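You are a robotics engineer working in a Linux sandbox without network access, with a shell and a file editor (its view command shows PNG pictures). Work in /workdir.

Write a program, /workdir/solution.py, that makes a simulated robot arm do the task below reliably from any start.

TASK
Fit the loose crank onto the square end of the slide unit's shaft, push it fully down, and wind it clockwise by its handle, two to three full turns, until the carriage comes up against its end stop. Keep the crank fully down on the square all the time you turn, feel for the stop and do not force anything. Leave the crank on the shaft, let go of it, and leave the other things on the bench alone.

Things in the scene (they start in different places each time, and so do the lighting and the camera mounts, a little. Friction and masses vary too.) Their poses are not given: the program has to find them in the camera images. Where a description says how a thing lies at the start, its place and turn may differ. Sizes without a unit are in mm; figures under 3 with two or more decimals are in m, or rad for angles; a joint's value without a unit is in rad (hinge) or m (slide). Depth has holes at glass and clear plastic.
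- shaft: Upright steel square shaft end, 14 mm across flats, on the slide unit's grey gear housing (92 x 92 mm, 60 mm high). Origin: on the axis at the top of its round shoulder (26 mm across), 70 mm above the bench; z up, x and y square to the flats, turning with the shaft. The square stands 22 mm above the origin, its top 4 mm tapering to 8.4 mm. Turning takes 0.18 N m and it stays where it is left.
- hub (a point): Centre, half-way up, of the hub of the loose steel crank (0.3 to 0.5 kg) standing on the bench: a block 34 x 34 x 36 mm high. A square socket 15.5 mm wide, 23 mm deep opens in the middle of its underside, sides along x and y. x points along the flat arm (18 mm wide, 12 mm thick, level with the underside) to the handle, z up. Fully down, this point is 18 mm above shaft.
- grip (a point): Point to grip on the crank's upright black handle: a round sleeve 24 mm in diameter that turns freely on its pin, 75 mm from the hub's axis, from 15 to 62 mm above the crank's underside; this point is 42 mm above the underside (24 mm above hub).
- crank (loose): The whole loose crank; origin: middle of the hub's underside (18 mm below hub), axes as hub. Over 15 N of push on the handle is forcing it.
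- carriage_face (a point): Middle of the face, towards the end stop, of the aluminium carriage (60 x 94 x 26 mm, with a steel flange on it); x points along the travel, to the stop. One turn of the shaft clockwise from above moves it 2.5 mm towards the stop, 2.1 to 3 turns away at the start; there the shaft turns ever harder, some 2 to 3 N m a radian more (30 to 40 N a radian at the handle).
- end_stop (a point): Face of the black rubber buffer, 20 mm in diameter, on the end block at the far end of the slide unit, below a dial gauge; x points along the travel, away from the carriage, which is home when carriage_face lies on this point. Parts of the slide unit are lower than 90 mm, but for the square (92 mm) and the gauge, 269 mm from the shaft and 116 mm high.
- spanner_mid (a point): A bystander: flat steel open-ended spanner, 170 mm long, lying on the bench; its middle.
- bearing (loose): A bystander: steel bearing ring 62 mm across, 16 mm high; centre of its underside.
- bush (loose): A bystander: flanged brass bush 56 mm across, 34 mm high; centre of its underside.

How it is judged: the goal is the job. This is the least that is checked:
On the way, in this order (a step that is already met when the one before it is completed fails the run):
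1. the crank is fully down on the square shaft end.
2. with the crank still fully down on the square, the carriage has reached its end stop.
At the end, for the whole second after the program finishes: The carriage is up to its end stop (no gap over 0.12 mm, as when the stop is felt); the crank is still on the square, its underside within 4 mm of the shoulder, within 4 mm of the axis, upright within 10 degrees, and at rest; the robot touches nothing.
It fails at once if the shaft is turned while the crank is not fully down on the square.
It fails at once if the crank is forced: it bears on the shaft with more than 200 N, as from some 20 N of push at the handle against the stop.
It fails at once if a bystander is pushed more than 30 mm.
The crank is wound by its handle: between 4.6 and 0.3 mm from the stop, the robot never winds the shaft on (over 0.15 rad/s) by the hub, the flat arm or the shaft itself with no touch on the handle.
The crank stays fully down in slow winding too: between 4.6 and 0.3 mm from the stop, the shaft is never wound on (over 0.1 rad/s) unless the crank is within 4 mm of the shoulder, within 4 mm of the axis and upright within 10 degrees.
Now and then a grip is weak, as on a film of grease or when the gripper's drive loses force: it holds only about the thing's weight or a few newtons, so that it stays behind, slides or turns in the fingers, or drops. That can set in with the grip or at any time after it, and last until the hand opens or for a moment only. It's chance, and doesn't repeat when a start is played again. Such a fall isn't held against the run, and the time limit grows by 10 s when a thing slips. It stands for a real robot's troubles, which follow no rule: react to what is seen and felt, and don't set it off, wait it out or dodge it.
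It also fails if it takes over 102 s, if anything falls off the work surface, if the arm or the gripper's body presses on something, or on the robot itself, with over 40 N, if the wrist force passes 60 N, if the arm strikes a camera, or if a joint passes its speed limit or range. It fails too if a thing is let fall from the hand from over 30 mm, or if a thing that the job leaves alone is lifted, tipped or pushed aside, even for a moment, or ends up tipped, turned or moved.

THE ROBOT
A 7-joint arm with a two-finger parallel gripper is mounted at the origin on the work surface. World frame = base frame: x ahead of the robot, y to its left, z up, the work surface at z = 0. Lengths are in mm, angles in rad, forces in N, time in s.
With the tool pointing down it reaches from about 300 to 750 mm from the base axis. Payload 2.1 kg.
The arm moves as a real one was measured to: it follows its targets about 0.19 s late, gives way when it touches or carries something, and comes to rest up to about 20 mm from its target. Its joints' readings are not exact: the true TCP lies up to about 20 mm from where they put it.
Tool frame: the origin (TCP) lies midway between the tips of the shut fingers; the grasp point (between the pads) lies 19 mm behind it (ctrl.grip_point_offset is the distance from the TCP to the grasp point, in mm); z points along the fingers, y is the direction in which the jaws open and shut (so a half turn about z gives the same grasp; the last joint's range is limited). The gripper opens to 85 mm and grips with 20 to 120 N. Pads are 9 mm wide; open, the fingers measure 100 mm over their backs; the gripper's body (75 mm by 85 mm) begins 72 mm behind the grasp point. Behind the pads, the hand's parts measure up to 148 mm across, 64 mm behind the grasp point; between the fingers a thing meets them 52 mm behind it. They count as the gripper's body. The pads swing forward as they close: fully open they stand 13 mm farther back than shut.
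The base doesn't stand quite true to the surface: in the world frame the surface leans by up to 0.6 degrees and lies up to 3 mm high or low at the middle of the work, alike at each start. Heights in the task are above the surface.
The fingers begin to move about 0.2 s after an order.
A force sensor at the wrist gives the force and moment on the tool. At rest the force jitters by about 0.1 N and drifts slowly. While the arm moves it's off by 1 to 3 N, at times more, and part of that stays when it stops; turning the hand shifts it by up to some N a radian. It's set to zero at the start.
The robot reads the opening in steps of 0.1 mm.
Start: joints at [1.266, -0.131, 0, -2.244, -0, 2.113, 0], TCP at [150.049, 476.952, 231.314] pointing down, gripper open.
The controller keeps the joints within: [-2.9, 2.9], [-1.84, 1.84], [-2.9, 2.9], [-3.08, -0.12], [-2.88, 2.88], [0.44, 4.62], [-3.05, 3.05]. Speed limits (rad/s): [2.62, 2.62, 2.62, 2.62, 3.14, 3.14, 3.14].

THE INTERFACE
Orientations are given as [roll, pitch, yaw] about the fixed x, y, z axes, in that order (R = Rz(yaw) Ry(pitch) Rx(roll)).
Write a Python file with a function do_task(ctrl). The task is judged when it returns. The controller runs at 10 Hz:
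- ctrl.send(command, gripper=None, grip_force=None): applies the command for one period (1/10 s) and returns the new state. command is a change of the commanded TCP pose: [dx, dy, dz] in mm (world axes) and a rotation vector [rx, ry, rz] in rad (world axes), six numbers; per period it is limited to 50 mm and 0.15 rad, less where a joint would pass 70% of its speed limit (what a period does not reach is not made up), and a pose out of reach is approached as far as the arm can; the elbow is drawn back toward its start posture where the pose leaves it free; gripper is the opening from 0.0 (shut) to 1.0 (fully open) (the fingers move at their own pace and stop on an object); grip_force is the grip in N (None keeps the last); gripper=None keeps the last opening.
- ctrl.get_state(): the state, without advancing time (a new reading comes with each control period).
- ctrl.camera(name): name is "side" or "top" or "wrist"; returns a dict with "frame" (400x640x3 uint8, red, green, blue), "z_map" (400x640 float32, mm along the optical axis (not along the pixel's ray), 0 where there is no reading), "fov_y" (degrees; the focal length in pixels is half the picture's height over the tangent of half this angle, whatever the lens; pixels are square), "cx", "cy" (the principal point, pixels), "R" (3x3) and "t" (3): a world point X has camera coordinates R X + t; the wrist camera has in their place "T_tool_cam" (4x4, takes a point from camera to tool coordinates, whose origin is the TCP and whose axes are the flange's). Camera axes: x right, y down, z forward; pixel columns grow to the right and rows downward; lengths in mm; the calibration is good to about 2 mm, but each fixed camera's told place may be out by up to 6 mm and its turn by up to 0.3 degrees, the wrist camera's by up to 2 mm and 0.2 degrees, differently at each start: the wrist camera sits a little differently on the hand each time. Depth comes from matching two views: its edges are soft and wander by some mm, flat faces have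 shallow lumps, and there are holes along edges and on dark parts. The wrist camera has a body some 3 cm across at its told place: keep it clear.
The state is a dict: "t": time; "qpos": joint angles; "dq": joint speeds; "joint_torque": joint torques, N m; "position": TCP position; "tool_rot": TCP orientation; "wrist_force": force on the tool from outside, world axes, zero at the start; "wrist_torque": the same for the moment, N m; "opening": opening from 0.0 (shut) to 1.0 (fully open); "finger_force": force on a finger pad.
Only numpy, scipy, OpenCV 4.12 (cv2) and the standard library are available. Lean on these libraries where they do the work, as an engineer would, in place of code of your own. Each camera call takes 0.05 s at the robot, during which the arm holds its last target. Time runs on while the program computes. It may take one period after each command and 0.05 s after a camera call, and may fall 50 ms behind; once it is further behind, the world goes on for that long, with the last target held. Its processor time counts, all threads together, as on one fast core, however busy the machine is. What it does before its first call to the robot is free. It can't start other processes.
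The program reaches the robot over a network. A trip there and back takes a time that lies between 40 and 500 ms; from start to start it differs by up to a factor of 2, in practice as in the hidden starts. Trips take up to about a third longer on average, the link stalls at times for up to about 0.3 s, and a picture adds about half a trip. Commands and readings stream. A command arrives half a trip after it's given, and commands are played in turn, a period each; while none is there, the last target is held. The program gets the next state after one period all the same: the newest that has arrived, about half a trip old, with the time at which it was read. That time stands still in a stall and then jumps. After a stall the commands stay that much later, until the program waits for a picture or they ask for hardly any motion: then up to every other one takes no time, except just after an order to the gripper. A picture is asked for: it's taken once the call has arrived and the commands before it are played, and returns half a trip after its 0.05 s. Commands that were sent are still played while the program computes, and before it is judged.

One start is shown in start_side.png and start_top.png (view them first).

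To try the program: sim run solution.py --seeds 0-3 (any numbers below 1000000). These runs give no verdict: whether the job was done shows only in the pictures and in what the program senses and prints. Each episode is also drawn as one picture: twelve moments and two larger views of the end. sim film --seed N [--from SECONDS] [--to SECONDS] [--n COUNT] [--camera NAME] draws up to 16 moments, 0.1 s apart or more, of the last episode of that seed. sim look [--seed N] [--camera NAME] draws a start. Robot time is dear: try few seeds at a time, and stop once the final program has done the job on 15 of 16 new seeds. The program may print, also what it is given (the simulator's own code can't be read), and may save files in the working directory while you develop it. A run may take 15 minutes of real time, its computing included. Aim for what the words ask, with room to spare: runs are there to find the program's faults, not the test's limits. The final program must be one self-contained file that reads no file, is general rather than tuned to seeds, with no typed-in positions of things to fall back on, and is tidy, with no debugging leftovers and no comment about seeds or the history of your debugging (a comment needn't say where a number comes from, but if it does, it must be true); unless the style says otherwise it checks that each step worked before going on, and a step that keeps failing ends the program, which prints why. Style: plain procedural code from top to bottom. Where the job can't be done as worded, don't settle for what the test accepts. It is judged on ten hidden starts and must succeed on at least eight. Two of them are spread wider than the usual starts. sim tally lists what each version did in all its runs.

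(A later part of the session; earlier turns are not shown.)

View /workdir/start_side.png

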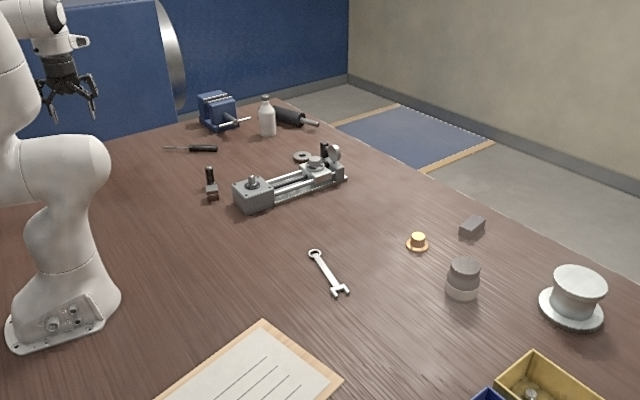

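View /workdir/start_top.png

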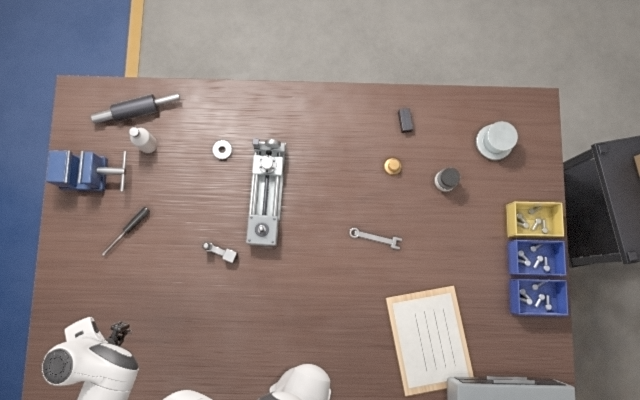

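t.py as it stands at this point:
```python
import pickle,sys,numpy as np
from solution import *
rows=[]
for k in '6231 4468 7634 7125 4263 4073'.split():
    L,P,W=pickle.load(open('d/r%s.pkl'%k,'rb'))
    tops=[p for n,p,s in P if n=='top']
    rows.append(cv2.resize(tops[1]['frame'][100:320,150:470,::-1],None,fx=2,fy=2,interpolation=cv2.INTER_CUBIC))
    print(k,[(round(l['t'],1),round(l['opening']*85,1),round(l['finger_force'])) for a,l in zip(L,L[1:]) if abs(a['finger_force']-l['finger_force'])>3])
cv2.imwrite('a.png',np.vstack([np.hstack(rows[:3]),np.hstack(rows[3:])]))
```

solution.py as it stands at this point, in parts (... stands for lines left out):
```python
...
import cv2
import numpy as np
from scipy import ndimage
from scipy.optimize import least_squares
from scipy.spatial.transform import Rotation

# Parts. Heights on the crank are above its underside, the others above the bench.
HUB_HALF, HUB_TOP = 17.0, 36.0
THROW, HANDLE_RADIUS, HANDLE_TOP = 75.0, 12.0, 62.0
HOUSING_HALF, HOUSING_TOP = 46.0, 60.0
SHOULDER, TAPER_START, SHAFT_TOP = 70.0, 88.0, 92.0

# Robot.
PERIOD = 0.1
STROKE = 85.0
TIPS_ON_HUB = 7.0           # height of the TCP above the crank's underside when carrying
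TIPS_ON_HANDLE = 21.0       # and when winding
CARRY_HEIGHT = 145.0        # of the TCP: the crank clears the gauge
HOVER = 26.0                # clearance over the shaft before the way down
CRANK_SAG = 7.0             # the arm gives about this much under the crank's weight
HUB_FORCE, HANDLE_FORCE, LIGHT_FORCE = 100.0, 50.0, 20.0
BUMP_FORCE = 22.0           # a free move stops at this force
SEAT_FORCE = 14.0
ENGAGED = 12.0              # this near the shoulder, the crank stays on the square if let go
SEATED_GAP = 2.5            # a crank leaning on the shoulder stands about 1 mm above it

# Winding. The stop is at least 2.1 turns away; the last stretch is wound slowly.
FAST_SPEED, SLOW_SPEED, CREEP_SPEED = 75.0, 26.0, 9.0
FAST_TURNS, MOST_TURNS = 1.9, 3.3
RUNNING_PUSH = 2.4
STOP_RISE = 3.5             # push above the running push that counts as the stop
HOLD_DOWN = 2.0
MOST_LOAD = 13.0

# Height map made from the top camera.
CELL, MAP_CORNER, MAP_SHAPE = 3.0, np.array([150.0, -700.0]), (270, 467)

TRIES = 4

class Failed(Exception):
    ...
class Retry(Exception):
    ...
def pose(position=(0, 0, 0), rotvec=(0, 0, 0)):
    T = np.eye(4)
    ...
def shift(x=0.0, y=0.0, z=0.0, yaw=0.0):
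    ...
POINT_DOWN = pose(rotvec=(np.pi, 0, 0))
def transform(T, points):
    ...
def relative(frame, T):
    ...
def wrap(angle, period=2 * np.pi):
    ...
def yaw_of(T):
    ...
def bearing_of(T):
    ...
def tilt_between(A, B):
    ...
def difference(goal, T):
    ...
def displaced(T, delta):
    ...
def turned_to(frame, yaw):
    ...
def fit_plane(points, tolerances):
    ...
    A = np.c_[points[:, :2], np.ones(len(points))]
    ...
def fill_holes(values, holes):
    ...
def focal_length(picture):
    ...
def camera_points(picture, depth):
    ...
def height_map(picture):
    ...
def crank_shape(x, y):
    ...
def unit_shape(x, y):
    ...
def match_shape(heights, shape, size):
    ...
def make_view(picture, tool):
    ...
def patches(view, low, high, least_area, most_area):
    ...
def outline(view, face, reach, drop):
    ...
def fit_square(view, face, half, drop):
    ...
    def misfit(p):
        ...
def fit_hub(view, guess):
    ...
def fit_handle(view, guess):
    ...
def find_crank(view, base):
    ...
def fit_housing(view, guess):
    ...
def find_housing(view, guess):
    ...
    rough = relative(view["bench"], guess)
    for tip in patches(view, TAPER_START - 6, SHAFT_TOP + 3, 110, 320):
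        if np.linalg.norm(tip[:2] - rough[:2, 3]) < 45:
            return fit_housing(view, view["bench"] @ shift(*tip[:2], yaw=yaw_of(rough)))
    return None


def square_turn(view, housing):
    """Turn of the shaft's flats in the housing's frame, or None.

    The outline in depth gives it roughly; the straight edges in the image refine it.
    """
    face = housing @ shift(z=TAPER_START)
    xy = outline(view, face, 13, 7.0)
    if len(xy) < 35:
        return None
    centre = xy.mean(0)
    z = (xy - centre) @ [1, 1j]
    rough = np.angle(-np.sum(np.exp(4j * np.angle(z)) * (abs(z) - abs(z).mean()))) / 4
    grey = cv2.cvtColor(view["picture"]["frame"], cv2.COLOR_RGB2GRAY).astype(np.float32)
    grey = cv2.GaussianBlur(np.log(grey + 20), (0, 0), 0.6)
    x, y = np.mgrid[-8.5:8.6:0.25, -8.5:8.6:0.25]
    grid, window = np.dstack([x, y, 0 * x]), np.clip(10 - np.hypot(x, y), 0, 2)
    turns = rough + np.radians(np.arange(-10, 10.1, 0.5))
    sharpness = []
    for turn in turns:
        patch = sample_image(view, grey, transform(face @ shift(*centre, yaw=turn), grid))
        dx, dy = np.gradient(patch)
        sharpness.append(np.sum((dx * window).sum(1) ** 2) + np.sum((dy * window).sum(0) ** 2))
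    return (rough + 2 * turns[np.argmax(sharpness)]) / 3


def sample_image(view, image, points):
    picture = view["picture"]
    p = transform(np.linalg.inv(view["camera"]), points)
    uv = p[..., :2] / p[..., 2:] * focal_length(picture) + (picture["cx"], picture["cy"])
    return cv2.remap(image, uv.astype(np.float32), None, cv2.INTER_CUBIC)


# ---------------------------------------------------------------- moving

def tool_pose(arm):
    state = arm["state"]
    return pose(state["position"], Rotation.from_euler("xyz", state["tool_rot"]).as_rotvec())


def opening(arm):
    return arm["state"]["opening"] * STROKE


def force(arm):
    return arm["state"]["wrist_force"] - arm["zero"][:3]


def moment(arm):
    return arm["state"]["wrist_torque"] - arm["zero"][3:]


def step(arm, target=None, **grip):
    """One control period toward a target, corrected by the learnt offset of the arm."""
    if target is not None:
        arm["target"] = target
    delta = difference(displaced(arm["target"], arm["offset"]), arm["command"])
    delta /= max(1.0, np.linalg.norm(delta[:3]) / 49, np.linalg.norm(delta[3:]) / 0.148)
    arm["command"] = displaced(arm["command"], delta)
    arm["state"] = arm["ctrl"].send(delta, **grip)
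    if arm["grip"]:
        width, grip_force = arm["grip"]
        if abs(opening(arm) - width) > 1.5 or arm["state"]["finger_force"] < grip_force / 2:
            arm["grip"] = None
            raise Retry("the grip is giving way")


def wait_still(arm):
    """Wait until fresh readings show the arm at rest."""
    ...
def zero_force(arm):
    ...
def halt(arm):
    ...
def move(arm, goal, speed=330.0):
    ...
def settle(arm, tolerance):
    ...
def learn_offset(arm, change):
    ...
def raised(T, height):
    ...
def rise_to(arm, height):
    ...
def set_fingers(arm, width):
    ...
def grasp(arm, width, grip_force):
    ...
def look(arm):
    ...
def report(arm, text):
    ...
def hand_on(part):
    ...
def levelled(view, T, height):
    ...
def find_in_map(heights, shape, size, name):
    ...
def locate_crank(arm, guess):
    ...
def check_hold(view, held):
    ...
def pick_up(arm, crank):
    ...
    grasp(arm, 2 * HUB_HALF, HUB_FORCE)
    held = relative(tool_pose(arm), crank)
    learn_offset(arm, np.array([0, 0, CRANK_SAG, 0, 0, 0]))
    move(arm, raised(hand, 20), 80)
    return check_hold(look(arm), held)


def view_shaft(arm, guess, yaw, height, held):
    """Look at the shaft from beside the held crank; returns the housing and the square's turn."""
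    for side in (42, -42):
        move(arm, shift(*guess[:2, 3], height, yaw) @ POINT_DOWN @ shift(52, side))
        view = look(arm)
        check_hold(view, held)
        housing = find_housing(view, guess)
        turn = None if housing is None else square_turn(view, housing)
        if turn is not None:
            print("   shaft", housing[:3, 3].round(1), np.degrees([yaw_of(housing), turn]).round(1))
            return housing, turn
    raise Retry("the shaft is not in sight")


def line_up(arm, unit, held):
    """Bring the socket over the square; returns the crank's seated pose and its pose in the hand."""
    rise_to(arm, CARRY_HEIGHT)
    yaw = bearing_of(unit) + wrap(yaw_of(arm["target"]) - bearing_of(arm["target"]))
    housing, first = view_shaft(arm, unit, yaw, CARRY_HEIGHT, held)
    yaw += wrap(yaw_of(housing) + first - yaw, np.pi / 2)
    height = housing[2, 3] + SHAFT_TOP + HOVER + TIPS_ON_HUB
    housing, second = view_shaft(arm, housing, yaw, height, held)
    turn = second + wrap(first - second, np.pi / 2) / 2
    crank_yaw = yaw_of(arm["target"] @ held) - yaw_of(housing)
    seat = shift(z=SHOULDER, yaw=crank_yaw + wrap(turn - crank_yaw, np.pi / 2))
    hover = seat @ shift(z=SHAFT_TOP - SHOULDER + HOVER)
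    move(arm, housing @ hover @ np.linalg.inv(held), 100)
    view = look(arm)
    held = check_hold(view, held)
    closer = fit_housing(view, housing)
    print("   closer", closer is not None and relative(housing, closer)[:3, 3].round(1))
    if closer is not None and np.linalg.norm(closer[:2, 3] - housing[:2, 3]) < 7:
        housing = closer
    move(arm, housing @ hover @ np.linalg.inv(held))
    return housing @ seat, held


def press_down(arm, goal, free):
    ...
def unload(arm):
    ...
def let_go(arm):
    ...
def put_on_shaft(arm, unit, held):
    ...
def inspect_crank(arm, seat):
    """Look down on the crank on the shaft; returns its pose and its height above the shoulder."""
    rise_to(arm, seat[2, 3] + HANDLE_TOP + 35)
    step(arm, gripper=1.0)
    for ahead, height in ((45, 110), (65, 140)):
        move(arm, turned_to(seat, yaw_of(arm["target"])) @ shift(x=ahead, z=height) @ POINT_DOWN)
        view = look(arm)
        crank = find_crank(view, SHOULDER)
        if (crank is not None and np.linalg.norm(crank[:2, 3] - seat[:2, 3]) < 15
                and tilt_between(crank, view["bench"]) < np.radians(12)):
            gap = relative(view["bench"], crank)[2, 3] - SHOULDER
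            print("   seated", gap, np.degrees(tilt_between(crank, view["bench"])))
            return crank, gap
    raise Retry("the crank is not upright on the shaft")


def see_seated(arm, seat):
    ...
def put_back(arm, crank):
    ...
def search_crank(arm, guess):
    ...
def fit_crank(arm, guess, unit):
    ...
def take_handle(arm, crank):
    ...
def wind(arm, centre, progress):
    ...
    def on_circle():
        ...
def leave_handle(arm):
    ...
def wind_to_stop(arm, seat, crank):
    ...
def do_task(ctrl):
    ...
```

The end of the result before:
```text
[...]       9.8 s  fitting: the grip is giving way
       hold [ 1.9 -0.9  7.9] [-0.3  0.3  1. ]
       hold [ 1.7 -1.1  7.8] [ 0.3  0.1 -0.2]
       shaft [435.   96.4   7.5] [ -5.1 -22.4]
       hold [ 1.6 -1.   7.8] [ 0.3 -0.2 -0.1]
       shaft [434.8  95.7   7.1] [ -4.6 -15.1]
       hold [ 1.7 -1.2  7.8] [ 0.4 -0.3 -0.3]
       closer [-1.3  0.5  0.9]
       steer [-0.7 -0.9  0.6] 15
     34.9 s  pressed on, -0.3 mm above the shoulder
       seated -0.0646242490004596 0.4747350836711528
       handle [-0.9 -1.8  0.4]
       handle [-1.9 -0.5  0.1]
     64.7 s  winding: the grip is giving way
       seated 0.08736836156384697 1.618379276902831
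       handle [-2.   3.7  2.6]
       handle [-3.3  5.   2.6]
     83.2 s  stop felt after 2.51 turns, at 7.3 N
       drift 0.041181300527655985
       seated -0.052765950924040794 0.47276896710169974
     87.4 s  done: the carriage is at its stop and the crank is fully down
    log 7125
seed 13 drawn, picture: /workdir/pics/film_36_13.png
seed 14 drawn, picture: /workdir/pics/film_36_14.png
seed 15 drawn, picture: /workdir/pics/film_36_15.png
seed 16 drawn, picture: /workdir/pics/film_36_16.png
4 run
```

```bash
cd /workdir; cat > sq.py <<'E'
import pickle,glob,numpy as np
from solution import *
D=[]
for f in sorted(glob.glob('d/r*.pkl')):
    L,P,W=pickle.load(open(f,'rb'));H=height_map(P[0][1]);u,_=match_shape(H,unit_shape,270);vs=[]
    for n,p,s in P:
        l=[l for l in L if l['t']<=s['t']]
        if n=='wrist' and l and any('view_shaft' in x['fn'] for x in l[-6:-2]):
            v=make_view(p,tool_pose({'state':s}));h=find_housing(v,u)
            if h is not None: vs.append((p,v['tool'],h))
    if len(vs)>=2:D.append((f,vs[-2:]))
pickle.dump(D,open('sq.pkl','wb'));print(len(D))
E
python3 sq.py; cat > t.py <<'E'
import pickle,numpy as np,solution,inspect
from solution import *
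exec(inspect.getsource(square_turn).replace("return (rough + 2 * turns[np.argmax(sharpness)]) / 3","return rough,turns[np.argmax(sharpness)],centre,xy"))
ims=[]
for f,vs in pickle.load(open('sq.pkl','rb')):
    o=[]
    for p,T,h in vs:
        v=make_view(p,T);r,a,c,xy=square_turn(v,h);o+=[r,a]
        x,y=np.mgrid[-13:13:.13,-13:13:.13];im=sample_image(v,p['frame'][...,::-1].copy(),transform(h@shift(*c,88,a),np.dstack([x,y,0*x])))
        for q in transform(np.linalg.inv(shift(*c,0,a)),np.c_[xy,0*xy[:,0]]): cv2.circle(im,(int((q[1]+13)/.13),int((q[0]+13)/.13)),1,(0,0,255))
        cv2.putText(im,f[3:7],(2,12),0,.45,(0,255,0));ims.append(im)
    print(f,np.degrees(wrap(np.array(o)-np.mean(wrap(np.array(o)-o[3],np.pi/2))-o[3],np.pi/2)).round(1))
while len(ims)%8:ims.append(ims[0]*0)
cv2.imwrite('a.png',np.vstack([np.hstack(ims[i:i+8]) for i in range(0,len(ims),8)]))
E
python3 t.py
```

View /workdir/a.png

```text
19
d/r0116.pkl [-0.9  3.6 -0.6 -2.1]
d/r1087.pkl [-1.3  1.7  0.1 -0.4]
d/r1369.pkl [-0.6  0.4  0.6 -0.4]
d/r2753.pkl [-1.   2.  -0.8 -0.3]
d/r3194.pkl [-0.2  1.3  0.9 -2.1]
d/r3313.pkl [-1.4  3.6 -1.4 -0.9]
d/r3418.pkl [ 1.  -1.   0.8 -0.7]
d/r3599.pkl [-0.2 -3.2  0.5  3. ]
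d/r4073.pkl [ 0.5 -0.  -0.2 -0.2]
d/r4147.pkl [ 2.4  0.4 -2.1 -0.6]
d/r4263.pkl [-1.2  0.3  2.  -1. ]
d/r4468.pkl [-5.7  3.8  0.4  1.4]
d/r6231.pkl [ 0.3 -3.2  3.2 -0.3]
d/r6648.pkl [ 0.6 -0.4  0.2 -0.3]
d/r6759.pkl [ 3.3 -4.2  1.  -0. ]
d/r7037.pkl [-1.2  3.8 -2.6 -0.1]
d/r7125.pkl [-9.9  0.1  7.1  2.6]
d/r7634.pkl [ 0.3 -0.2  0.5 -0.5]
d/r8540.pkl [-0.4 -0.9 -0.1  1.4]
```

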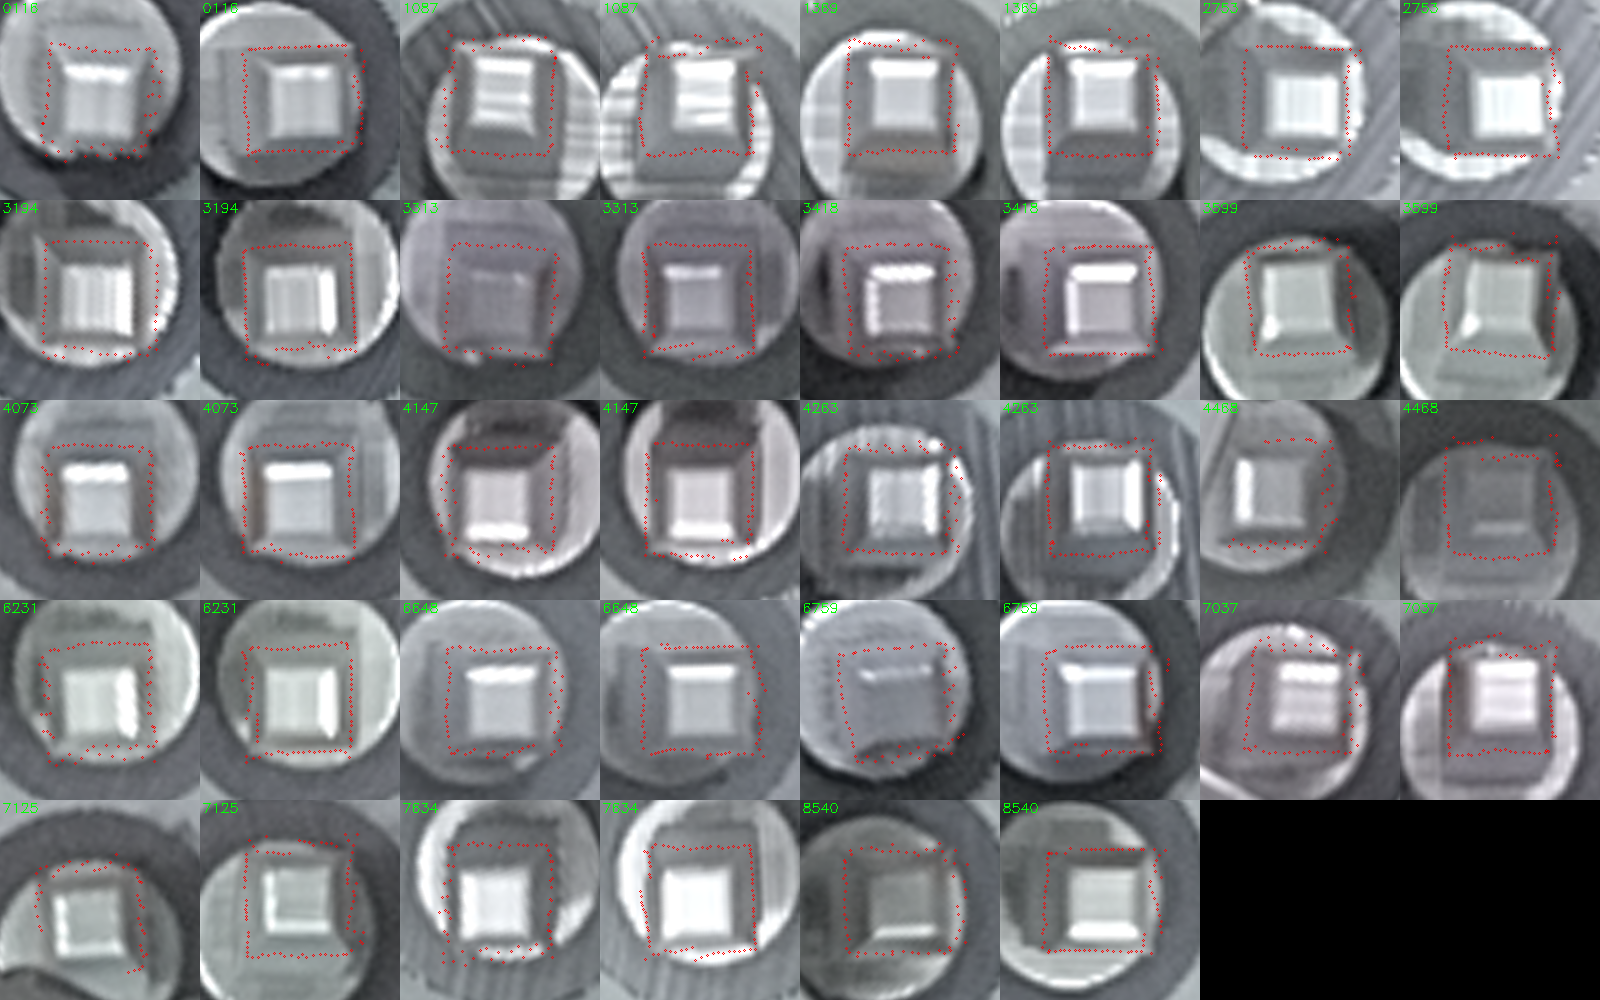

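```bash
cd /workdir; cat > t.py <<'E'
import pickle,numpy as np,solution,inspect
from solution import *
np.set_printoptions(precision=1,suppress=True,linewidth=200)
def est(v,h):
    face=h@shift(z=88);xy=outline(v,face,13,7.);c=xy.mean(0)
    tip=[p for p in patches(v,82,95,110,320)];c=min([relative(h,v['bench']@pose(p))[:2,3] for p in tip],key=np.linalg.norm)
    z=(xy-c)@[1,1j];r=np.angle(-np.sum(np.exp(4j*np.angle(z))*(abs(z)-abs(z).mean())))/4
    q=fit_square(v,face@shift(*c,0,r),7+1.3,7.)
    o={'mom':r}
    q=relative(h,q) if q is not None else shift(*c,88,r);o['fit']=yaw_of(q);c=q[:2,3]
    g0=cv2.cvtColor(v['picture']['frame'],cv2.COLOR_RGB2GRAY).astype('f')
    for sg in (.7,1.1):
      g=cv2.GaussianBlur(g0,(0,0),sg)
      for name,L,lo,hi in(('top',3.0,2,5.6),('top4',3.7,2,5.8),('all',3.5,0,8)):
       for pw in (1,2):
        a=o['fit']
        for it in range(3):
            x,y=np.mgrid[-9:9.01:.25,-9:9.01:.25]
            p=sample_image(v,g,transform(h@shift(*c,92,a),np.dstack([x,y,0*x])));dx,dy=np.gradient(p);G=dx+1j*dy
            wa=np.clip(L+.5-abs(y),0,1)*(abs(x)>lo)*(abs(x)<hi)*(abs(dx)>abs(dy));wb=np.clip(L+.5-abs(x),0,1)*(abs(y)>lo)*(abs(y)<hi)*(abs(dy)>abs(dx))
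            a+=np.angle(np.sum((wa+wb)*abs(G)**pw*np.exp(4j*np.angle(G))))/4
        o['%s_%g_%d'%(name,sg,pw)]=a
    return o
R=[[est(make_view(p,T),h) for p,T,h in vs] for f,vs in pickle.load(open('sq.pkl','rb'))]
for k in R[0][0]:
    d=np.degrees([wrap(a[k]-b[k],np.pi/2) for a,b in R]);print('%-12s %.2f'%(k,np.sqrt(np.mean(d**2))),d)
k='top4_1.1_2';print(np.degrees([[wrap(x[k]-x['fit'],np.pi/2) for x in r] for r in R]).T)
E
python3 t.py
```

```text
mom          2.43 [-1.5 -6.2  2.3 -0.4 -0.1 -0.3 -0.3 -2.3  1.2  1.6 -0.   4.1 -3.8 -0.2  0.5  2.  -4.4  1.7  0.4]
fit          1.73 [-1.3 -1.1  0.1  1.1 -0.6  0.5  0.9 -0.4 -0.3  3.6 -2.9  2.4 -1.7 -0.3  0.5 -0.  -3.4  0.   3.1]
top_0.7_1    1.23 [ 1.8 -0.3 -0.5 -0.4  0.8 -3.6 -1.2  0.5  0.3  0.7  0.7  0.9  1.9  0.5  0.1  1.2 -0.2  0.9  1.5]
top_0.7_2    1.16 [ 1.5 -0.  -0.8 -0.4  0.6 -2.6 -1.   0.2  0.   0.4  0.5  1.2  2.3  0.6  0.1  0.6 -0.4  0.9  2.3]
top4_0.7_1   1.26 [ 1.   0.2 -0.4 -0.2  0.8 -3.6 -1.   0.3  0.5  0.4  1.1  1.2  2.4  0.6  0.1  1.  -0.   1.   1.7]
top4_0.7_2   1.30 [ 0.6  0.4 -0.8 -0.2  0.6 -3.  -1.   0.1  0.2  0.2  0.9  1.3  2.8  0.7  0.3  0.3 -0.6  1.1  2.8]
all_0.7_1    1.36 [ 2.   0.7  0.   0.6  1.8 -3.  -1.  -0.5  1.3  1.1  1.4  1.2  1.3 -0.1 -0.2  1.   0.4  1.3  2.5]
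all_0.7_2    1.72 [ 1.3  1.  -0.4  0.5  2.  -2.7 -1.5 -0.9  0.8  1.4  1.6  2.2  2.3  0.1 -1.7  0.7 -0.1  1.7  4.1]
top_1.1_1    1.61 [ 2.9  2.7  0.7 -0.6  0.3 -4.1 -1.7  0.9  0.3  0.7  0.2  1.2  2.6  0.9  0.3  1.1 -0.5  0.6  1. ]
top_1.1_2    1.52 [ 2.9  2.   0.2 -0.5  0.2 -2.7 -1.5  0.6 -0.1  0.4  0.1  1.3  3.1  0.7  0.4  0.7 -1.2  0.8  2.6]
top4_1.1_1   1.58 [ 2.3  3.   1.1 -0.3  0.4 -3.9 -1.4  0.5  0.6  0.6  0.   0.9  2.8  1.1  1.2  0.6 -0.2  0.7  1.2]
top4_1.1_2   1.57 [ 2.2  2.5  0.5 -0.3  0.2 -2.7 -1.6  0.4  0.2  0.3 -0.1  0.9  3.5  0.9  1.6  0.3 -0.9  0.9  2.5]
all_1.1_1    1.84 [ 3.2  3.9  1.2  0.9  1.3 -2.2 -1.2 -0.5  1.8  2.1  0.6  1.4  2.1  0.2 -0.2  1.3  0.2  1.1  3.3]
all_1.1_2    2.26 [ 2.9  3.4  0.3  0.6  1.6 -0.9 -2.1 -0.5  1.3  2.   0.3  2.2  3.   0.1 -4.7  1.  -0.6  1.6  4.8]
[[ 2.6  0.6 -1.2 -0.  -0.3 -2.2 -1.4 -3.   1.5 -1.7  1.9 -0.5  1.1  1.6 -1.1 -0.8  0.8  0.3 -0. ]
 [-0.9 -3.1 -1.5  1.3 -1.1  1.   1.1 -3.8  0.9  1.6 -0.9  1.1 -4.1  0.4 -2.3 -1.1 -1.7 -0.6  0.5]]
```

```bash
cd /workdir; python3 - <<'E'
import re
s=open('solution.py').read()
def swap(s,a,b,new):
    i=s.index(a);j=s.index(b,i);return s[:i]+new+s[j:]
s=swap(s,"def square_turn","# ---------------------------------------------------------------- moving",'''def sample_image(view, image, points):
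    """An image of the view, read where the given points in space fall."""
    picture = view["picture"]
    p = transform(np.linalg.inv(view["camera"]), points)
    uv = p[..., :2] / p[..., 2:] * focal_length(picture) + (picture["cx"], picture["cy"])
    return cv2.remap(image.astype(np.float32), uv.astype(np.float32), None, cv2.INTER_CUBIC)


def square_turn(view, housing):
    """Turn of the shaft's flats in the housing's frame; None if the square is not in full sight.

    The outline in depth gives it roughly; the edges of the tip in the image refine it.
    """
    x, y = np.mgrid[-8:8.1:0.25, -8:8.1:0.25]
    grid = np.dstack([x, y, np.full_like(x, SHAFT_TOP - TAPER_START)])
    face = housing @ shift(z=TAPER_START)
    if sample_image(view, view["on_bench"][..., 2], transform(face, grid)).max() > SHAFT_TOP + 8:
        return None
    xy = outline(view, face, 13, 7.0)
    if len(xy) < 35:
        return None
    z = (xy - xy.mean(0)) @ [1, 1j]
    corner = np.angle(np.sum(np.exp(4j * np.angle(z)) * (abs(z) - abs(z).mean()))) / 4
    face = fit_square(view, face @ shift(*xy.mean(0), yaw=corner + np.pi / 4), SQUARE_HALF + 1, 7.0)
    if face is None:
        return None
    grey = cv2.cvtColor(view["picture"]["frame"], cv2.COLOR_RGB2GRAY).astype(np.float32)
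    grey = cv2.GaussianBlur(grey, (0, 0), 0.7)
    strips = (abs(y) < 3.3) & (abs(x) > 2) & (abs(x) < 5.6)     # across two edges of the tip
    extra = 0.0
    for _ in range(3):
        dx, dy = np.gradient(sample_image(view, grey, transform(face @ shift(yaw=extra), grid)))
        slopes = (dx + 1j * dy)[np.where(abs(dx) > abs(dy), strips, strips.T)]
        extra += np.angle(np.sum(abs(slopes) ** 2 * np.exp(4j * np.angle(slopes)))) / 4
    return yaw_of(relative(housing, face)) + 0.75 * extra


''')
s=s.replace("SHOULDER, TAPER_START, SHAFT_TOP = 70.0,","SQUARE_HALF, SHOULDER, TAPER_START, SHAFT_TOP = 7.0, 70.0,")
s=s.replace("def view_shaft(arm, guess, yaw, height, held):","def view_shaft(arm, guess, yaw, height, held, first_side=1):").replace("for side in (42, -42):","for side in (44 * first_side, -44 * first_side):")
s=s.replace('''    turn = second + wrap(first - second, np.pi / 2) / 2
''','''    turns = [first, first + wrap(second - first, np.pi / 2)]
    if np.ptp(turns) > np.radians(3):
        housing, third = view_shaft(arm, housing, yaw, height, held, first_side=-1)
        turns.append(first + wrap(third - first, np.pi / 2))
    turn = np.median(turns)
''')
s=re.sub(r'\n *print\("   .*','',s)
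s=re.sub(r'\n *arm\.setdefault.*','',s)
s=s.replace('''            gap = relative(view["bench"], crank)[2, 3] - SHOULDER
            return crank, gap''','''            return crank, relative(view["bench"], crank)[2, 3] - SHOULDER''')
open('solution.py','w').write(s)
E
cat > t.py <<'E'
import pickle,numpy as np
from solution import *
R=[[square_turn(make_view(p,T),h) for p,T,h in vs] for f,vs in pickle.load(open('sq.pkl','rb'))]
print([None if None in r else round(float(np.degrees(wrap(r[0]-r[1],np.pi/2))),1) for r in R])
E
python3 t.py; sed -n '/- moving/,$p' solution.py
```

```text
[0.5, -0.3, -0.6, 0.0, 0.2, -1.9, -0.6, 0.1, -0.1, 1.1, 0.0, None, 1.5, 0.5, 0.8, 0.2, None, 0.8, 2.7]
# ---------------------------------------------------------------- moving

def tool_pose(arm):
    state = arm["state"]
    return pose(state["position"], Rotation.from_euler("xyz", state["tool_rot"]).as_rotvec())


def opening(arm):
    return arm["state"]["opening"] * STROKE


def force(arm):
    return arm["state"]["wrist_force"] - arm["zero"][:3]


def moment(arm):
    return arm["state"]["wrist_torque"] - arm["zero"][3:]


def step(arm, target=None, **grip):
    """One control period toward a target, corrected by the learnt offset of the arm."""
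    if target is not None:
        arm["target"] = target
    delta = difference(displaced(arm["target"], arm["offset"]), arm["command"])
    delta /= max(1.0, np.linalg.norm(delta[:3]) / 49, np.linalg.norm(delta[3:]) / 0.148)
    arm["command"] = displaced(arm["command"], delta)
    arm["state"] = arm["ctrl"].send(delta, **grip)
    if arm["grip"]:
        width, grip_force = arm["grip"]
        if abs(opening(arm) - width) > 1.5 or arm["state"]["finger_force"] < grip_force / 2:
            arm["grip"] = None
            raise Retry("the grip is giving way")


def wait_still(arm):
    """Wait until fresh readings show the arm at rest."""
    for count in range(15):
        before, time = tool_pose(arm), arm["state"]["t"]
        step(arm)
        moved = difference(tool_pose(arm), before)
        if (count >= 3 and arm["state"]["t"] > time and np.linalg.norm(moved[:3]) < 0.4
                and np.linalg.norm(moved[3:]) < 0.003):
            return


def zero_force(arm):
    readings = []
    for _ in range(3):
        step(arm)
        readings.append(np.r_[arm["state"]["wrist_force"], arm["state"]["wrist_torque"]])
    arm["zero"] = np.mean(readings, axis=0)


def halt(arm):
    """Drop the motion that the arm has not made yet."""
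    step(arm, tool_pose(arm))


def move(arm, goal, speed=330.0):
    """Move smoothly, swinging round the base, and stop on touching something."""
    start, force_before = arm["target"], force(arm)
    swing = wrap(bearing_of(goal) - bearing_of(start))
    twist = wrap(yaw_of(goal) - bearing_of(goal)) - wrap(yaw_of(start) - bearing_of(start))
    unswung = shift(yaw=-swing) @ goal @ shift(yaw=twist)
    rest = difference(unswung, start)
    distance = np.linalg.norm(goal[:3, 3] - start[:3, 3])
    turn = max(abs(swing), abs(twist), abs(swing + twist))
    duration = max(distance / speed, turn / 0.9, np.sqrt(distance) / 16, 0.2)
    count = int(np.ceil(duration / PERIOD))
    for u in np.arange(1, count + 1) / count:
        u = u * u * (3 - 2 * u)
        step(arm, shift(yaw=u * swing) @ displaced(start, u * rest) @ shift(yaw=-u * twist))
        if np.linalg.norm(force(arm) - force_before) > BUMP_FORCE:
            halt(arm)
            raise Retry("the hand ran into something")
    arm["target"] = goal


def settle(arm, tolerance):
    """Learn the offset that brings the arm, with its friction and sag, onto its target."""
    for _ in range(4):
        step(arm)
    force_before = force(arm)
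    for _ in range(20):
        error = difference(arm["target"], tool_pose(arm))
        if np.linalg.norm(error[:3]) < tolerance and np.linalg.norm(error[3:]) < 0.012 * tolerance:
            return
        if np.linalg.norm(force(arm) - force_before) > BUMP_FORCE / 2:
            halt(arm)
            raise Retry("the hand ran into something")
        learn_offset(arm, 0.17 * error)
        step(arm)


def learn_offset(arm, change):
    limit = np.array([25, 25, 25, 0.05, 0.05, 0.05])
    arm["offset"] = np.clip(arm["offset"] + change, -limit, limit)


def raised(T, height):
    return shift(z=height) @ T


def rise_to(arm, height):
    if arm["target"][2, 3] < height:
        move(arm, raised(arm["target"], height - arm["target"][2, 3]), 200)


def set_fingers(arm, width):
    """Drive the fingers to a width and wait until they stop."""
    arm["grip"] = None
    step(arm, gripper=width / STROKE)
    for count in range(25):
        before, time = opening(arm), arm["state"]["t"]
        step(arm)
        if count >= 6 and arm["state"]["t"] > time and abs(opening(arm) - before) < 0.15:
            return


def grasp(arm, width, grip_force):
    """Close gently on a thing of known width, and from then on watch the grip."""
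    for gap in np.arange(min(opening(arm), width + 14), width - 4, -4):
        step(arm, gripper=gap / STROKE, grip_force=grip_force)
    set_fingers(arm, 0)
    if not width - 6 < opening(arm) < width + 2:
        raise Retry(f"the fingers closed to {opening(arm):.1f} mm, not {width:.0f} mm")
    arm["grip"] = opening(arm), grip_force


def look(arm):
    wait_still(arm)
    picture = arm["ctrl"].camera("wrist")
    arm["state"] = arm["ctrl"].get_state()
    return make_view(picture, tool_pose(arm))


def report(arm, text):
    print(f"{arm['state']['t']:5.1f} s  {text}")


# ---------------------------------------------------------------- fitting the crank

def hand_on(part):
    """The hand pointing down on a part, x along or against it, whichever twists the wrist less."""
    twist = wrap(yaw_of(part) - bearing_of(part), np.pi)
    return turned_to(part, bearing_of(part) + twist) @ POINT_DOWN


def levelled(view, T, height):
    """The same place and turn, but upright at a height above the bench."""
    flat = relative(view["bench"], T)
    return view["bench"] @ shift(flat[0, 3], flat[1, 3], height, yaw_of(flat))


def find_in_map(heights, shape, size, name):
    place, misfit = match_shape(heights, shape, size)
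    if misfit > 0.4:
        raise Retry(f"the top camera does not show the {name}")
    return place


def locate_crank(arm, guess):
    """Look for the crank standing on the bench near a guess; None if it isn't there."""
    hand = hand_on(guess)
    step(arm, gripper=1.0)
    for ahead, height in ((25, 145), (45, 210)):
        move(arm, raised(hand @ shift(x=ahead), height - hand[2, 3]))
        view = look(arm)
        crank = find_crank(view, 0)
        if crank is not None and tilt_between(crank, view["bench"]) < np.radians(8):
            return levelled(view, crank, 0)
    return None


def check_hold(view, held):
    """The crank's pose in the hand as seen now; it must be close to what it was."""
    crank = fit_hub(view, view["tool"] @ held)
    if crank is None:
        raise Retry("the hub is not where it was in the fingers")
    now = relative(view["tool"], crank)
    if (tilt_between(now, held) > np.radians(6) or np.linalg.norm(now[:3, 3] - held[:3, 3]) > 7
            or tilt_between(now, POINT_DOWN) > np.radians(9)):
        raise Retry("the crank has moved in the fingers")
    return now


def pick_up(arm, crank):
    """Take the crank by its hub and lift it; returns its pose in the hand."""
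    hand = hand_on(crank @ shift(z=TIPS_ON_HUB))
    step(arm, gripper=64 / STROKE)
    move(arm, raised(hand, 50))
    move(arm, raised(hand, 3), 90)
    arm["target"] = hand
    settle(arm, 1.5)
    arm["empty_offset"] = arm["offset"]
    grasp(arm, 2 * HUB_HALF, HUB_FORCE)
    held = relative(tool_pose(arm), crank)
    learn_offset(arm, np.array([0, 0, CRANK_SAG, 0, 0, 0]))
    move(arm, raised(hand, 20), 80)
    return check_hold(look(arm), held)


def view_shaft(arm, guess, yaw, height, held, first_side=1):
    """Look at the shaft from beside the held crank; returns the housing and the square's turn."""
    for side in (44 * first_side, -44 * first_side):
        move(arm, shift(*guess[:2, 3], height, yaw) @ POINT_DOWN @ shift(52, side))
        view = look(arm)
        check_hold(view, held)
        housing = find_housing(view, guess)
        turn = None if housing is None else square_turn(view, housing)
        if turn is not None:
            return housing, turn
    raise Retry("the shaft is not in sight")


def line_up(arm, unit, held):
    """Bring the socket over the square; returns the crank's seated pose and its pose in the hand."""
    rise_to(arm, CARRY_HEIGHT)
    yaw = bearing_of(unit) + wrap(yaw_of(arm["target"]) - bearing_of(arm["target"]))
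    housing, first = view_shaft(arm, unit, yaw, CARRY_HEIGHT, held)
    yaw += wrap(yaw_of(housing) + first - yaw, np.pi / 2)
    height = housing[2, 3] + SHAFT_TOP + HOVER + TIPS_ON_HUB
    housing, second = view_shaft(arm, housing, yaw, height, held)
    turns = [first, first + wrap(second - first, np.pi / 2)]
    if np.ptp(turns) > np.radians(3):
        housing, third = view_shaft(arm, housing, yaw, height, held, first_side=-1)
        turns.append(first + wrap(third - first, np.pi / 2))
    turn = np.median(turns)
    crank_yaw = yaw_of(arm["target"] @ held) - yaw_of(housing)
    seat = shift(z=SHOULDER, yaw=crank_yaw + wrap(turn - crank_yaw, np.pi / 2))
    hover = seat @ shift(z=SHAFT_TOP - SHOULDER + HOVER)
    move(arm, housing @ hover @ np.linalg.inv(held), 100)
    view = look(arm)
    held = check_hold(view, held)
    closer = fit_housing(view, housing)
    if closer is not None and np.linalg.norm(closer[:2, 3] - housing[:2, 3]) < 7:
        housing = closer
    move(arm, housing @ hover @ np.linalg.inv(held))
    return housing @ seat, held


def press_down(arm, goal, free):
    """Lower the hand to a goal and press; returns the height that is left to go.

    Down to the height free above the goal the hand is steered onto the goal's axis, and it
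    waits there until it is on it. In contact it yields to the sideways force and the twist.
    """
    zero_force(arm)
    up = -goal[:3, 2]
    pressed = waited = 0
    for _ in range(130):
        error = difference(goal, tool_pose(arm))
        left, push = -error[:3] @ up, force(arm) @ up
        error[:3] += left * up
        pressed = pressed + 1 if push > 0.75 * SEAT_FORCE else 0
        if pressed >= (2 if left < 2 else 15) or left < -6:
            break
        down = 1.8 * np.clip(1.2 - push / SEAT_FORCE, -1, 1)
        if left > free - 1 and np.linalg.norm(force(arm)) < 2.5:
            learn_offset(arm, 0.17 * error)
            off_axis = np.linalg.norm(error[:3]) > 1.6 or np.linalg.norm(error[3:]) > 0.02
            if left < free + 13:
                down = 1.0
                if off_axis and waited < 30:
                    down, waited = 0.15, waited + 1
            yielding = np.r_[-down * up, 0, 0, 0]
        else:
            sideways = np.clip(0.12 * (force(arm) - push * up), -0.7, 0.7)
            twist = np.clip(0.05 * moment(arm) @ up, -0.008, 0.008)
            yielding = np.r_[sideways - down * up, twist * up]
        step(arm, displaced(arm["target"], yielding))
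    return left


def unload(arm):
    """Yield until the hand presses on little, so that it doesn't jump when it lets go."""
    for _ in range(12):
        if np.linalg.norm(force(arm)) < 6:
            return
        step(arm, displaced(arm["target"], np.r_[np.clip(0.22 * force(arm), -3, 3), 0, 0, 0]))


def let_go(arm):
    set_fingers(arm, 60)
    arm["offset"] = arm["empty_offset"]
    halt(arm)


def put_on_shaft(arm, unit, held):
    """Put the held crank on the square and let go; returns the pose it should now have."""
    for _ in range(3):
        seat, held = line_up(arm, unit, held)
        try:
            left = press_down(arm, seat @ np.linalg.inv(held), SHAFT_TOP - SHOULDER)
        except Retry as why:
            report(arm, f"pressing on: {why}")
            wait_still(arm)
            left = relative(seat, tool_pose(arm) @ held)[2, 3]
            if opening(arm) > 15 and left > ENGAGED:
                raise
            let_go(arm)
            return seat
        report(arm, f"pressed on, {left:.1f} mm above the shoulder")
        unload(arm)
        if left < ENGAGED:
            let_go(arm)
            return seat
    raise Retry("the socket does not go onto the square")


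def inspect_crank(arm, seat):
    """Look down on the crank on the shaft; returns its pose and its height above the shoulder."""
    rise_to(arm, seat[2, 3] + HANDLE_TOP + 35)
    step(arm, gripper=1.0)
    for ahead, height in ((45, 110), (65, 140)):
        move(arm, turned_to(seat, yaw_of(arm["target"])) @ shift(x=ahead, z=height) @ POINT_DOWN)
        view = look(arm)
        crank = find_crank(view, SHOULDER)
        if (crank is not None and np.linalg.norm(crank[:2, 3] - seat[:2, 3]) < 15
                and tilt_between(crank, view["bench"]) < np.radians(12)):
            return crank, relative(view["bench"], crank)[2, 3] - SHOULDER
    raise Retry("the crank is not upright on the shaft")


def see_seated(arm, seat):
    """Make sure that the crank is fully down, pressing on its hub if not; returns its pose."""
    crank, gap = inspect_crank(arm, seat)
    for _ in range(2):
        if gap < SEATED_GAP:
            break
        report(arm, f"the crank is {gap:.1f} mm above the shoulder: pressing it home")
        top = transform(crank, np.array([0, 0, HUB_TOP]))
        hand = hand_on(turned_to(pose(top - seat[:3, 3]) @ seat, yaw_of(crank)))
        step(arm, gripper=0.0, grip_force=LIGHT_FORCE)
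        move(arm, raised(hand, 65))
        move(arm, raised(hand, 18), 90)
        press_down(arm, raised(hand, -gap), gap)
        unload(arm)
        crank, gap = inspect_crank(arm, seat)
    if gap >= SEATED_GAP:
        raise Failed("the crank does not go fully down")
    return crank


def put_back(arm, crank):
    """Stand the crank where it was taken from, if it is still in the fingers, and let go.

    Coming in from the handle's side with a light grip lets the bench right a crank that hangs.
    """
    arm["grip"] = None
    wait_still(arm)
    hand = hand_on(crank @ shift(z=TIPS_ON_HUB))
    if 15 < opening(arm) < 55:
        try:
            if arm["target"][2, 3] > hand[2, 3] + 45:
                rise_to(arm, 185)
                move(arm, raised(pose(55 * crank[:3, 0]) @ hand, 175))
                move(arm, raised(pose(55 * crank[:3, 0]) @ hand, 70), 120)
            step(arm, grip_force=LIGHT_FORCE)
            move(arm, raised(hand, -CRANK_SAG), 50)
            wait_still(arm)
        except Retry as why:
            report(arm, f"setting the crank down: {why}")
    let_go(arm)
    rise_to(arm, CARRY_HEIGHT)


def search_crank(arm, guess):
    """Find the crank on the bench: near the guess, or else with the top camera."""
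    crank = locate_crank(arm, guess)
    if crank is not None:
        return crank
    move(arm, arm["home"])
    wait_still(arm)
    heights = height_map(arm["ctrl"].camera("top"))
    for _ in range(2):
        guess = find_in_map(heights, crank_shape, 112, "crank")
        crank = locate_crank(arm, guess)
        if crank is not None:
            return crank
        i, j = ((guess[:2, 3] - MAP_CORNER) / CELL).astype(int)
        cv2.circle(heights, (int(j), int(i)), int(40 / CELL), 0, -1)
    raise Failed("the crank is not standing upright on the bench")


def fit_crank(arm, guess, unit):
    """Get the crank from the bench fully down on the square; returns its ideal and seen poses."""
    for _ in range(TRIES):
        guess = search_crank(arm, guess)
        try:
            seat = put_on_shaft(arm, unit, pick_up(arm, guess))
            return seat, see_seated(arm, seat)
        except Retry as why:
            report(arm, f"fitting: {why}")
            put_back(arm, guess)
    raise Failed("the crank could not be fitted")


# ---------------------------------------------------------------- winding

def take_handle(arm, crank):
    """Grip the handle; returns the frame on the shaft's axis in which the hand is to circle.

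    The loose crank leans toward its handle. The jaws close along the arm, which stands it up.
    """
    top = crank @ shift(x=THROW, z=HANDLE_TOP)
    hand = hand_on(shift(*top[:3, 3], yaw_of(crank) + np.pi / 2))
    move(arm, raised(hand, 28))
    step(arm, gripper=56 / STROKE)
    for _ in range(2):                      # aim from above, then with the fingers beside it
        view = look(arm)
        seen = fit_handle(view, top[:3, 3])
        if seen is None:
            raise Retry("the handle is not in sight")
        centre = levelled(view, pose(seen - top[:3, 3]) @ crank, SHOULDER + TIPS_ON_HANDLE)
        move(arm, turned_to(centre @ shift(x=THROW), yaw_of(hand)) @ POINT_DOWN, 90)
    settle(arm, 1.3)
    zero_force(arm)
    grasp(arm, 2 * HANDLE_RADIUS, HANDLE_FORCE)
    return centre


def wind(arm, centre, progress):
    """Wind clockwise until the stop is felt, ease off and let go. Keeps count in progress."""
    grip = relative(centre @ shift(x=THROW), arm["target"])
    turned_before = progress["turned"]
    give = np.zeros(3)                      # how far the circle has yielded to the crank
    ordered = actual = speed = 0.0          # angles clockwise from where the handle was gripped
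    running, felt = RUNNING_PUSH, 0

    def on_circle():
        return centre @ shift(*give) @ shift(THROW * np.cos(ordered), -THROW * np.sin(ordered)) @ grip

    while felt < 4:
        hand = relative(centre, tool_pose(arm))[:3, 3]
        actual += wrap(-np.arctan2(hand[1], hand[0]) - actual)
        progress["turned"], progress["yaw"] = turned_before + actual, yaw_of(centre) - actual
        turns = progress["turned"] / (2 * np.pi)
        if turns > MOST_TURNS:
            raise Failed(f"no stop was felt in {turns:.1f} turns")
        outward = np.array([np.cos(actual), -np.sin(actual), 0.0])
        backward = np.array([np.sin(actual), np.cos(actual), 0.0])
        load = force(arm) @ centre[:3, :3]
        push = load @ backward
        if np.linalg.norm(load) > MOST_LOAD and push < running + STOP_RISE:
            raise Retry("the crank binds")
        near_stop = turned_before + ordered > 2 * np.pi * FAST_TURNS
        felt = felt + 1 if push > running + STOP_RISE else 0
        if felt:
            speed = 0.0
        elif push > running + (1.4 if near_stop else 2.8):
            speed = CREEP_SPEED
        else:
            speed += np.clip((SLOW_SPEED if near_stop else FAST_SPEED) - speed, -12, 7)
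            running = np.clip(running + np.clip(push - running, -0.05, 0.05), RUNNING_PUSH, 4.5)
        ordered += speed * PERIOD / THROW
        give += np.clip(0.12 * (load @ outward), -0.7, 0.7) * outward
        give[2] += np.clip(0.1 * (load[2] - HOLD_DOWN), -0.5, 0.7)
        give = np.clip(give, (-10, -10, -6), (10, 10, 10))
        step(arm, on_circle())
    report(arm, f"stop felt after {turns:.2f} turns, at {push:.1f} N")
    if turns < FAST_TURNS:
        raise Retry("the crank is stiff too early for the stop")
    arm["grip"] = None
    for _ in range(15):
        if force(arm) @ centre[:3, :3] @ backward < running + 2:
            break
        ordered -= 2.5 / THROW
        step(arm, on_circle())
    set_fingers(arm, 56)
    wait_still(arm)
    drift = force(arm) @ centre[:3, :3] @ backward
    if push - drift < RUNNING_PUSH + STOP_RISE / 2:
        raise Retry("that was the force sensor's drift, not the stop")


def leave_handle(arm):
    """Relax and let go. Fingers that have lost the handle stay shut until they are above it."""
    arm["grip"] = None
    halt(arm)
    wait_still(arm)
    if opening(arm) > 12:
        set_fingers(arm, 56)


def wind_to_stop(arm, seat, crank):
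    """Wind by the handle; if that goes wrong, check the crank and take a new grip."""
    progress = {"turned": 0.0, "yaw": yaw_of(crank)}
    for _ in range(TRIES):
        try:
            wind(arm, take_handle(arm, crank), progress)
            return
        except Retry as why:
            report(arm, f"winding: {why}")
        leave_handle(arm)
        crank = see_seated(arm, seat)
        progress["turned"] += wrap(progress["yaw"] - yaw_of(crank))
        progress["yaw"] = yaw_of(crank)
    raise Failed("the crank could not be wound to the stop")


def do_task(ctrl):
    arm = {"ctrl": ctrl, "state": ctrl.get_state(), "grip": None,
           "zero": np.zeros(6), "offset": np.zeros(6), "empty_offset": np.zeros(6)}
    arm["home"] = arm["target"] = arm["command"] = tool_pose(arm)
    try:
        heights = height_map(ctrl.camera("top"))
        crank = find_in_map(heights, crank_shape, 112, "crank")
        unit = find_in_map(heights, unit_shape, 270, "slide unit")
        seat, crank = fit_crank(arm, crank, unit)
        wind_to_stop(arm, seat, crank)
        see_seated(arm, seat)
        report(arm, "done: the carriage is at its stop and the crank is fully down")
    except (Failed, Retry) as why:
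        report(arm, f"giving up: {why}")
```

```bash
cd /workdir; python3 - <<'E'
s=open('solution.py').read()
def rep(a,b):
    global s
    assert a in s,a
    s=s.replace(a,b)
rep('''
    def on_circle():
        return centre @ shift(*give) @ shift(THROW * np.cos(ordered), -THROW * np.sin(ordered)) @ grip

''','')
rep("on_circle())","on_circle(centre, give, ordered) @ attitude)")
rep("    grip = relative(centre @ shift(x=THROW)","    attitude = relative(centre @ shift(x=THROW)")
rep("def wind(arm",'''def on_circle(centre, give, clockwise):
    return centre @ pose(give) @ shift(THROW * np.cos(clockwise), -THROW * np.sin(clockwise))


def wind(arm''')
rep("    running, felt = RUNNING_PUSH, 0\n","    running, felt = RUNNING_PUSH, 0         # the push of free running; readings above it\n")
rep("    pressed = waited = 0\n","    pressed = waited = most_twist = 0\n")
rep('''            twist = np.clip(0.05 * moment(arm) @ up, -0.008, 0.008)
            yielding = np.r_[sideways - down * up, twist * up]
''','''            twist = moment(arm) @ up
            most_twist = max(most_twist, abs(twist))
            if abs(twist) > MOST_TWIST:
                down = -0.5
            yielding = np.r_[sideways - down * up, np.clip(0.05 * twist, -0.008, 0.008) * up]
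''')
rep('''yielding))
    return left''','''yielding))
    report(arm, f"pressed down, {left:.1f} mm left to go, twist up to {most_twist:.2f} N m")
    return left''')
rep('''        report(arm, f"pressed on, {left:.1f} mm above the shoulder")\n''','')
rep("SEAT_FORCE = 14.0\n","SEAT_FORCE = 14.0           # pressing the crank down\nMOST_TWIST = 0.11           # N m while fitting; the shaft turns at 0.18\n")
rep("HUB_FORCE, HANDLE_FORCE, LIGHT_FORCE = 100.0, 50.0, 20.0","HUB_FORCE, HANDLE_FORCE, LIGHT_FORCE = 100.0, 50.0, 20.0    # grips")
rep("RUNNING_PUSH = 2.4\n","RUNNING_PUSH = 2.4          # 0.18 N m at the handle\n")
rep("HOLD_DOWN = 2.0\nMOST_LOAD = 13.0","HOLD_DOWN = 2.0             # downward force kept on the handle\nMOST_LOAD = 13.0            # force on the handle at which winding is broken off")
rep('''        raise Failed("the crank does not go fully down")
''','''        raise Failed("the crank does not go fully down")
    report(arm, f"the crank is seen fully down ({gap:.1f} mm)")
''')
rep('''    arm = {"ctrl"''','''    # target: where the tool should be; command: what the controller holds (target plus offset);
    # zero: the force sensor's tare; grip: opening and force to watch while holding something.
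    arm = {"ctrl"''')
rep("def hand_on(part):","def hand_on(part):")
open('solution.py','w').write(s)
E
cat solution.py wrap.py > devf.py; cat >> devf.py <<'E'
_ic=inspect_crank;_n=[0]
def inspect_crank(a,s):
    c,g=_ic(a,s);_n[0]+=1
    return (c,3.0) if _n[0]==1 else (c,g)
E
sim run devf.py --seeds 19; awk 'length>100' solution.py; head -50 solution.py
```

```text
seed 19: ran (74.94 s, 1.27 s of it while the program computed)
  peaks (forces smoothed over 0.04 s; joint_speed as a share of its limit): {'wrist_N': 16.53, 'joint_speed': 0.37}
  printed:
     23.9 s  pressed down, 0.2 mm left to go, twist up to 0.03 N m
     27.7 s  the crank is 3.0 mm above the shoulder: pressing it home
     33.8 s  pressed down, 2.8 mm left to go, twist up to 0.04 N m
     36.7 s  the crank is seen fully down (1.2 mm)
     68.3 s  stop felt after 2.47 turns, at 8.5 N
     73.5 s  the crank is seen fully down (0.5 mm)
     73.5 s  done: the carriage is at its stop and the crank is fully down
    log 4401
seed 19 drawn, picture: /workdir/pics/film_37_19.png
1 run
    """Bring the socket over the square; returns the crank's seated pose and its pose in the hand."""
"""Fit the crank on the slide unit's square shaft and wind the carriage up to its stop.

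Poses are 4x4 matrices in the frame of the arm's own readings (mm, rad, N). That frame is
off by centimetres and a degree or two, so every fine move is made from a wrist picture
taken close by, with heights and the vertical taken from the bench in that same picture.
"""
import cv2
import numpy as np
from scipy import ndimage
from scipy.optimize import least_squares
from scipy.spatial.transform import Rotation

# Parts. Heights on the crank are above its underside, the others above the bench.
HUB_HALF, HUB_TOP = 17.0, 36.0
THROW, HANDLE_RADIUS, HANDLE_TOP = 75.0, 12.0, 62.0
HOUSING_HALF, HOUSING_TOP = 46.0, 60.0
SQUARE_HALF, SHOULDER, TAPER_START, SHAFT_TOP = 7.0, 70.0, 88.0, 92.0

# Robot.
PERIOD = 0.1
STROKE = 85.0
TIPS_ON_HUB = 7.0           # height of the TCP above the crank's underside when carrying
TIPS_ON_HANDLE = 21.0       # and when winding
CARRY_HEIGHT = 145.0        # of the TCP: the crank clears the gauge
HOVER = 26.0                # clearance over the shaft before the way down
CRANK_SAG = 7.0             # the arm gives about this much under the crank's weight
HUB_FORCE, HANDLE_FORCE, LIGHT_FORCE = 100.0, 50.0, 20.0    # grips
BUMP_FORCE = 22.0           # a free move stops at this force
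SEAT_FORCE = 14.0           # pressing the crank down
MOST_TWIST = 0.11           # N m while fitting; the shaft turns at 0.18
ENGAGED = 12.0              # this near the shoulder, the crank stays on the square if let go
SEATED_GAP = 2.5            # a crank leaning on the shoulder stands about 1 mm above it

# Winding. The stop is at least 2.1 turns away; the last stretch is wound slowly.
FAST_SPEED, SLOW_SPEED, CREEP_SPEED = 75.0, 26.0, 9.0
FAST_TURNS, MOST_TURNS = 1.9, 3.3
RUNNING_PUSH = 2.4          # 0.18 N m at the handle
STOP_RISE = 3.5             # push above the running push that counts as the stop
HOLD_DOWN = 2.0             # downward force kept on the handle
MOST_LOAD = 13.0            # force on the handle at which winding is broken off

# Height map made from the top camera.
CELL, MAP_CORNER, MAP_SHAPE = 3.0, np.array([150.0, -700.0]), (270, 467)

TRIES = 4


class Failed(Exception):
    """A step failed for good; the text says why."""
```

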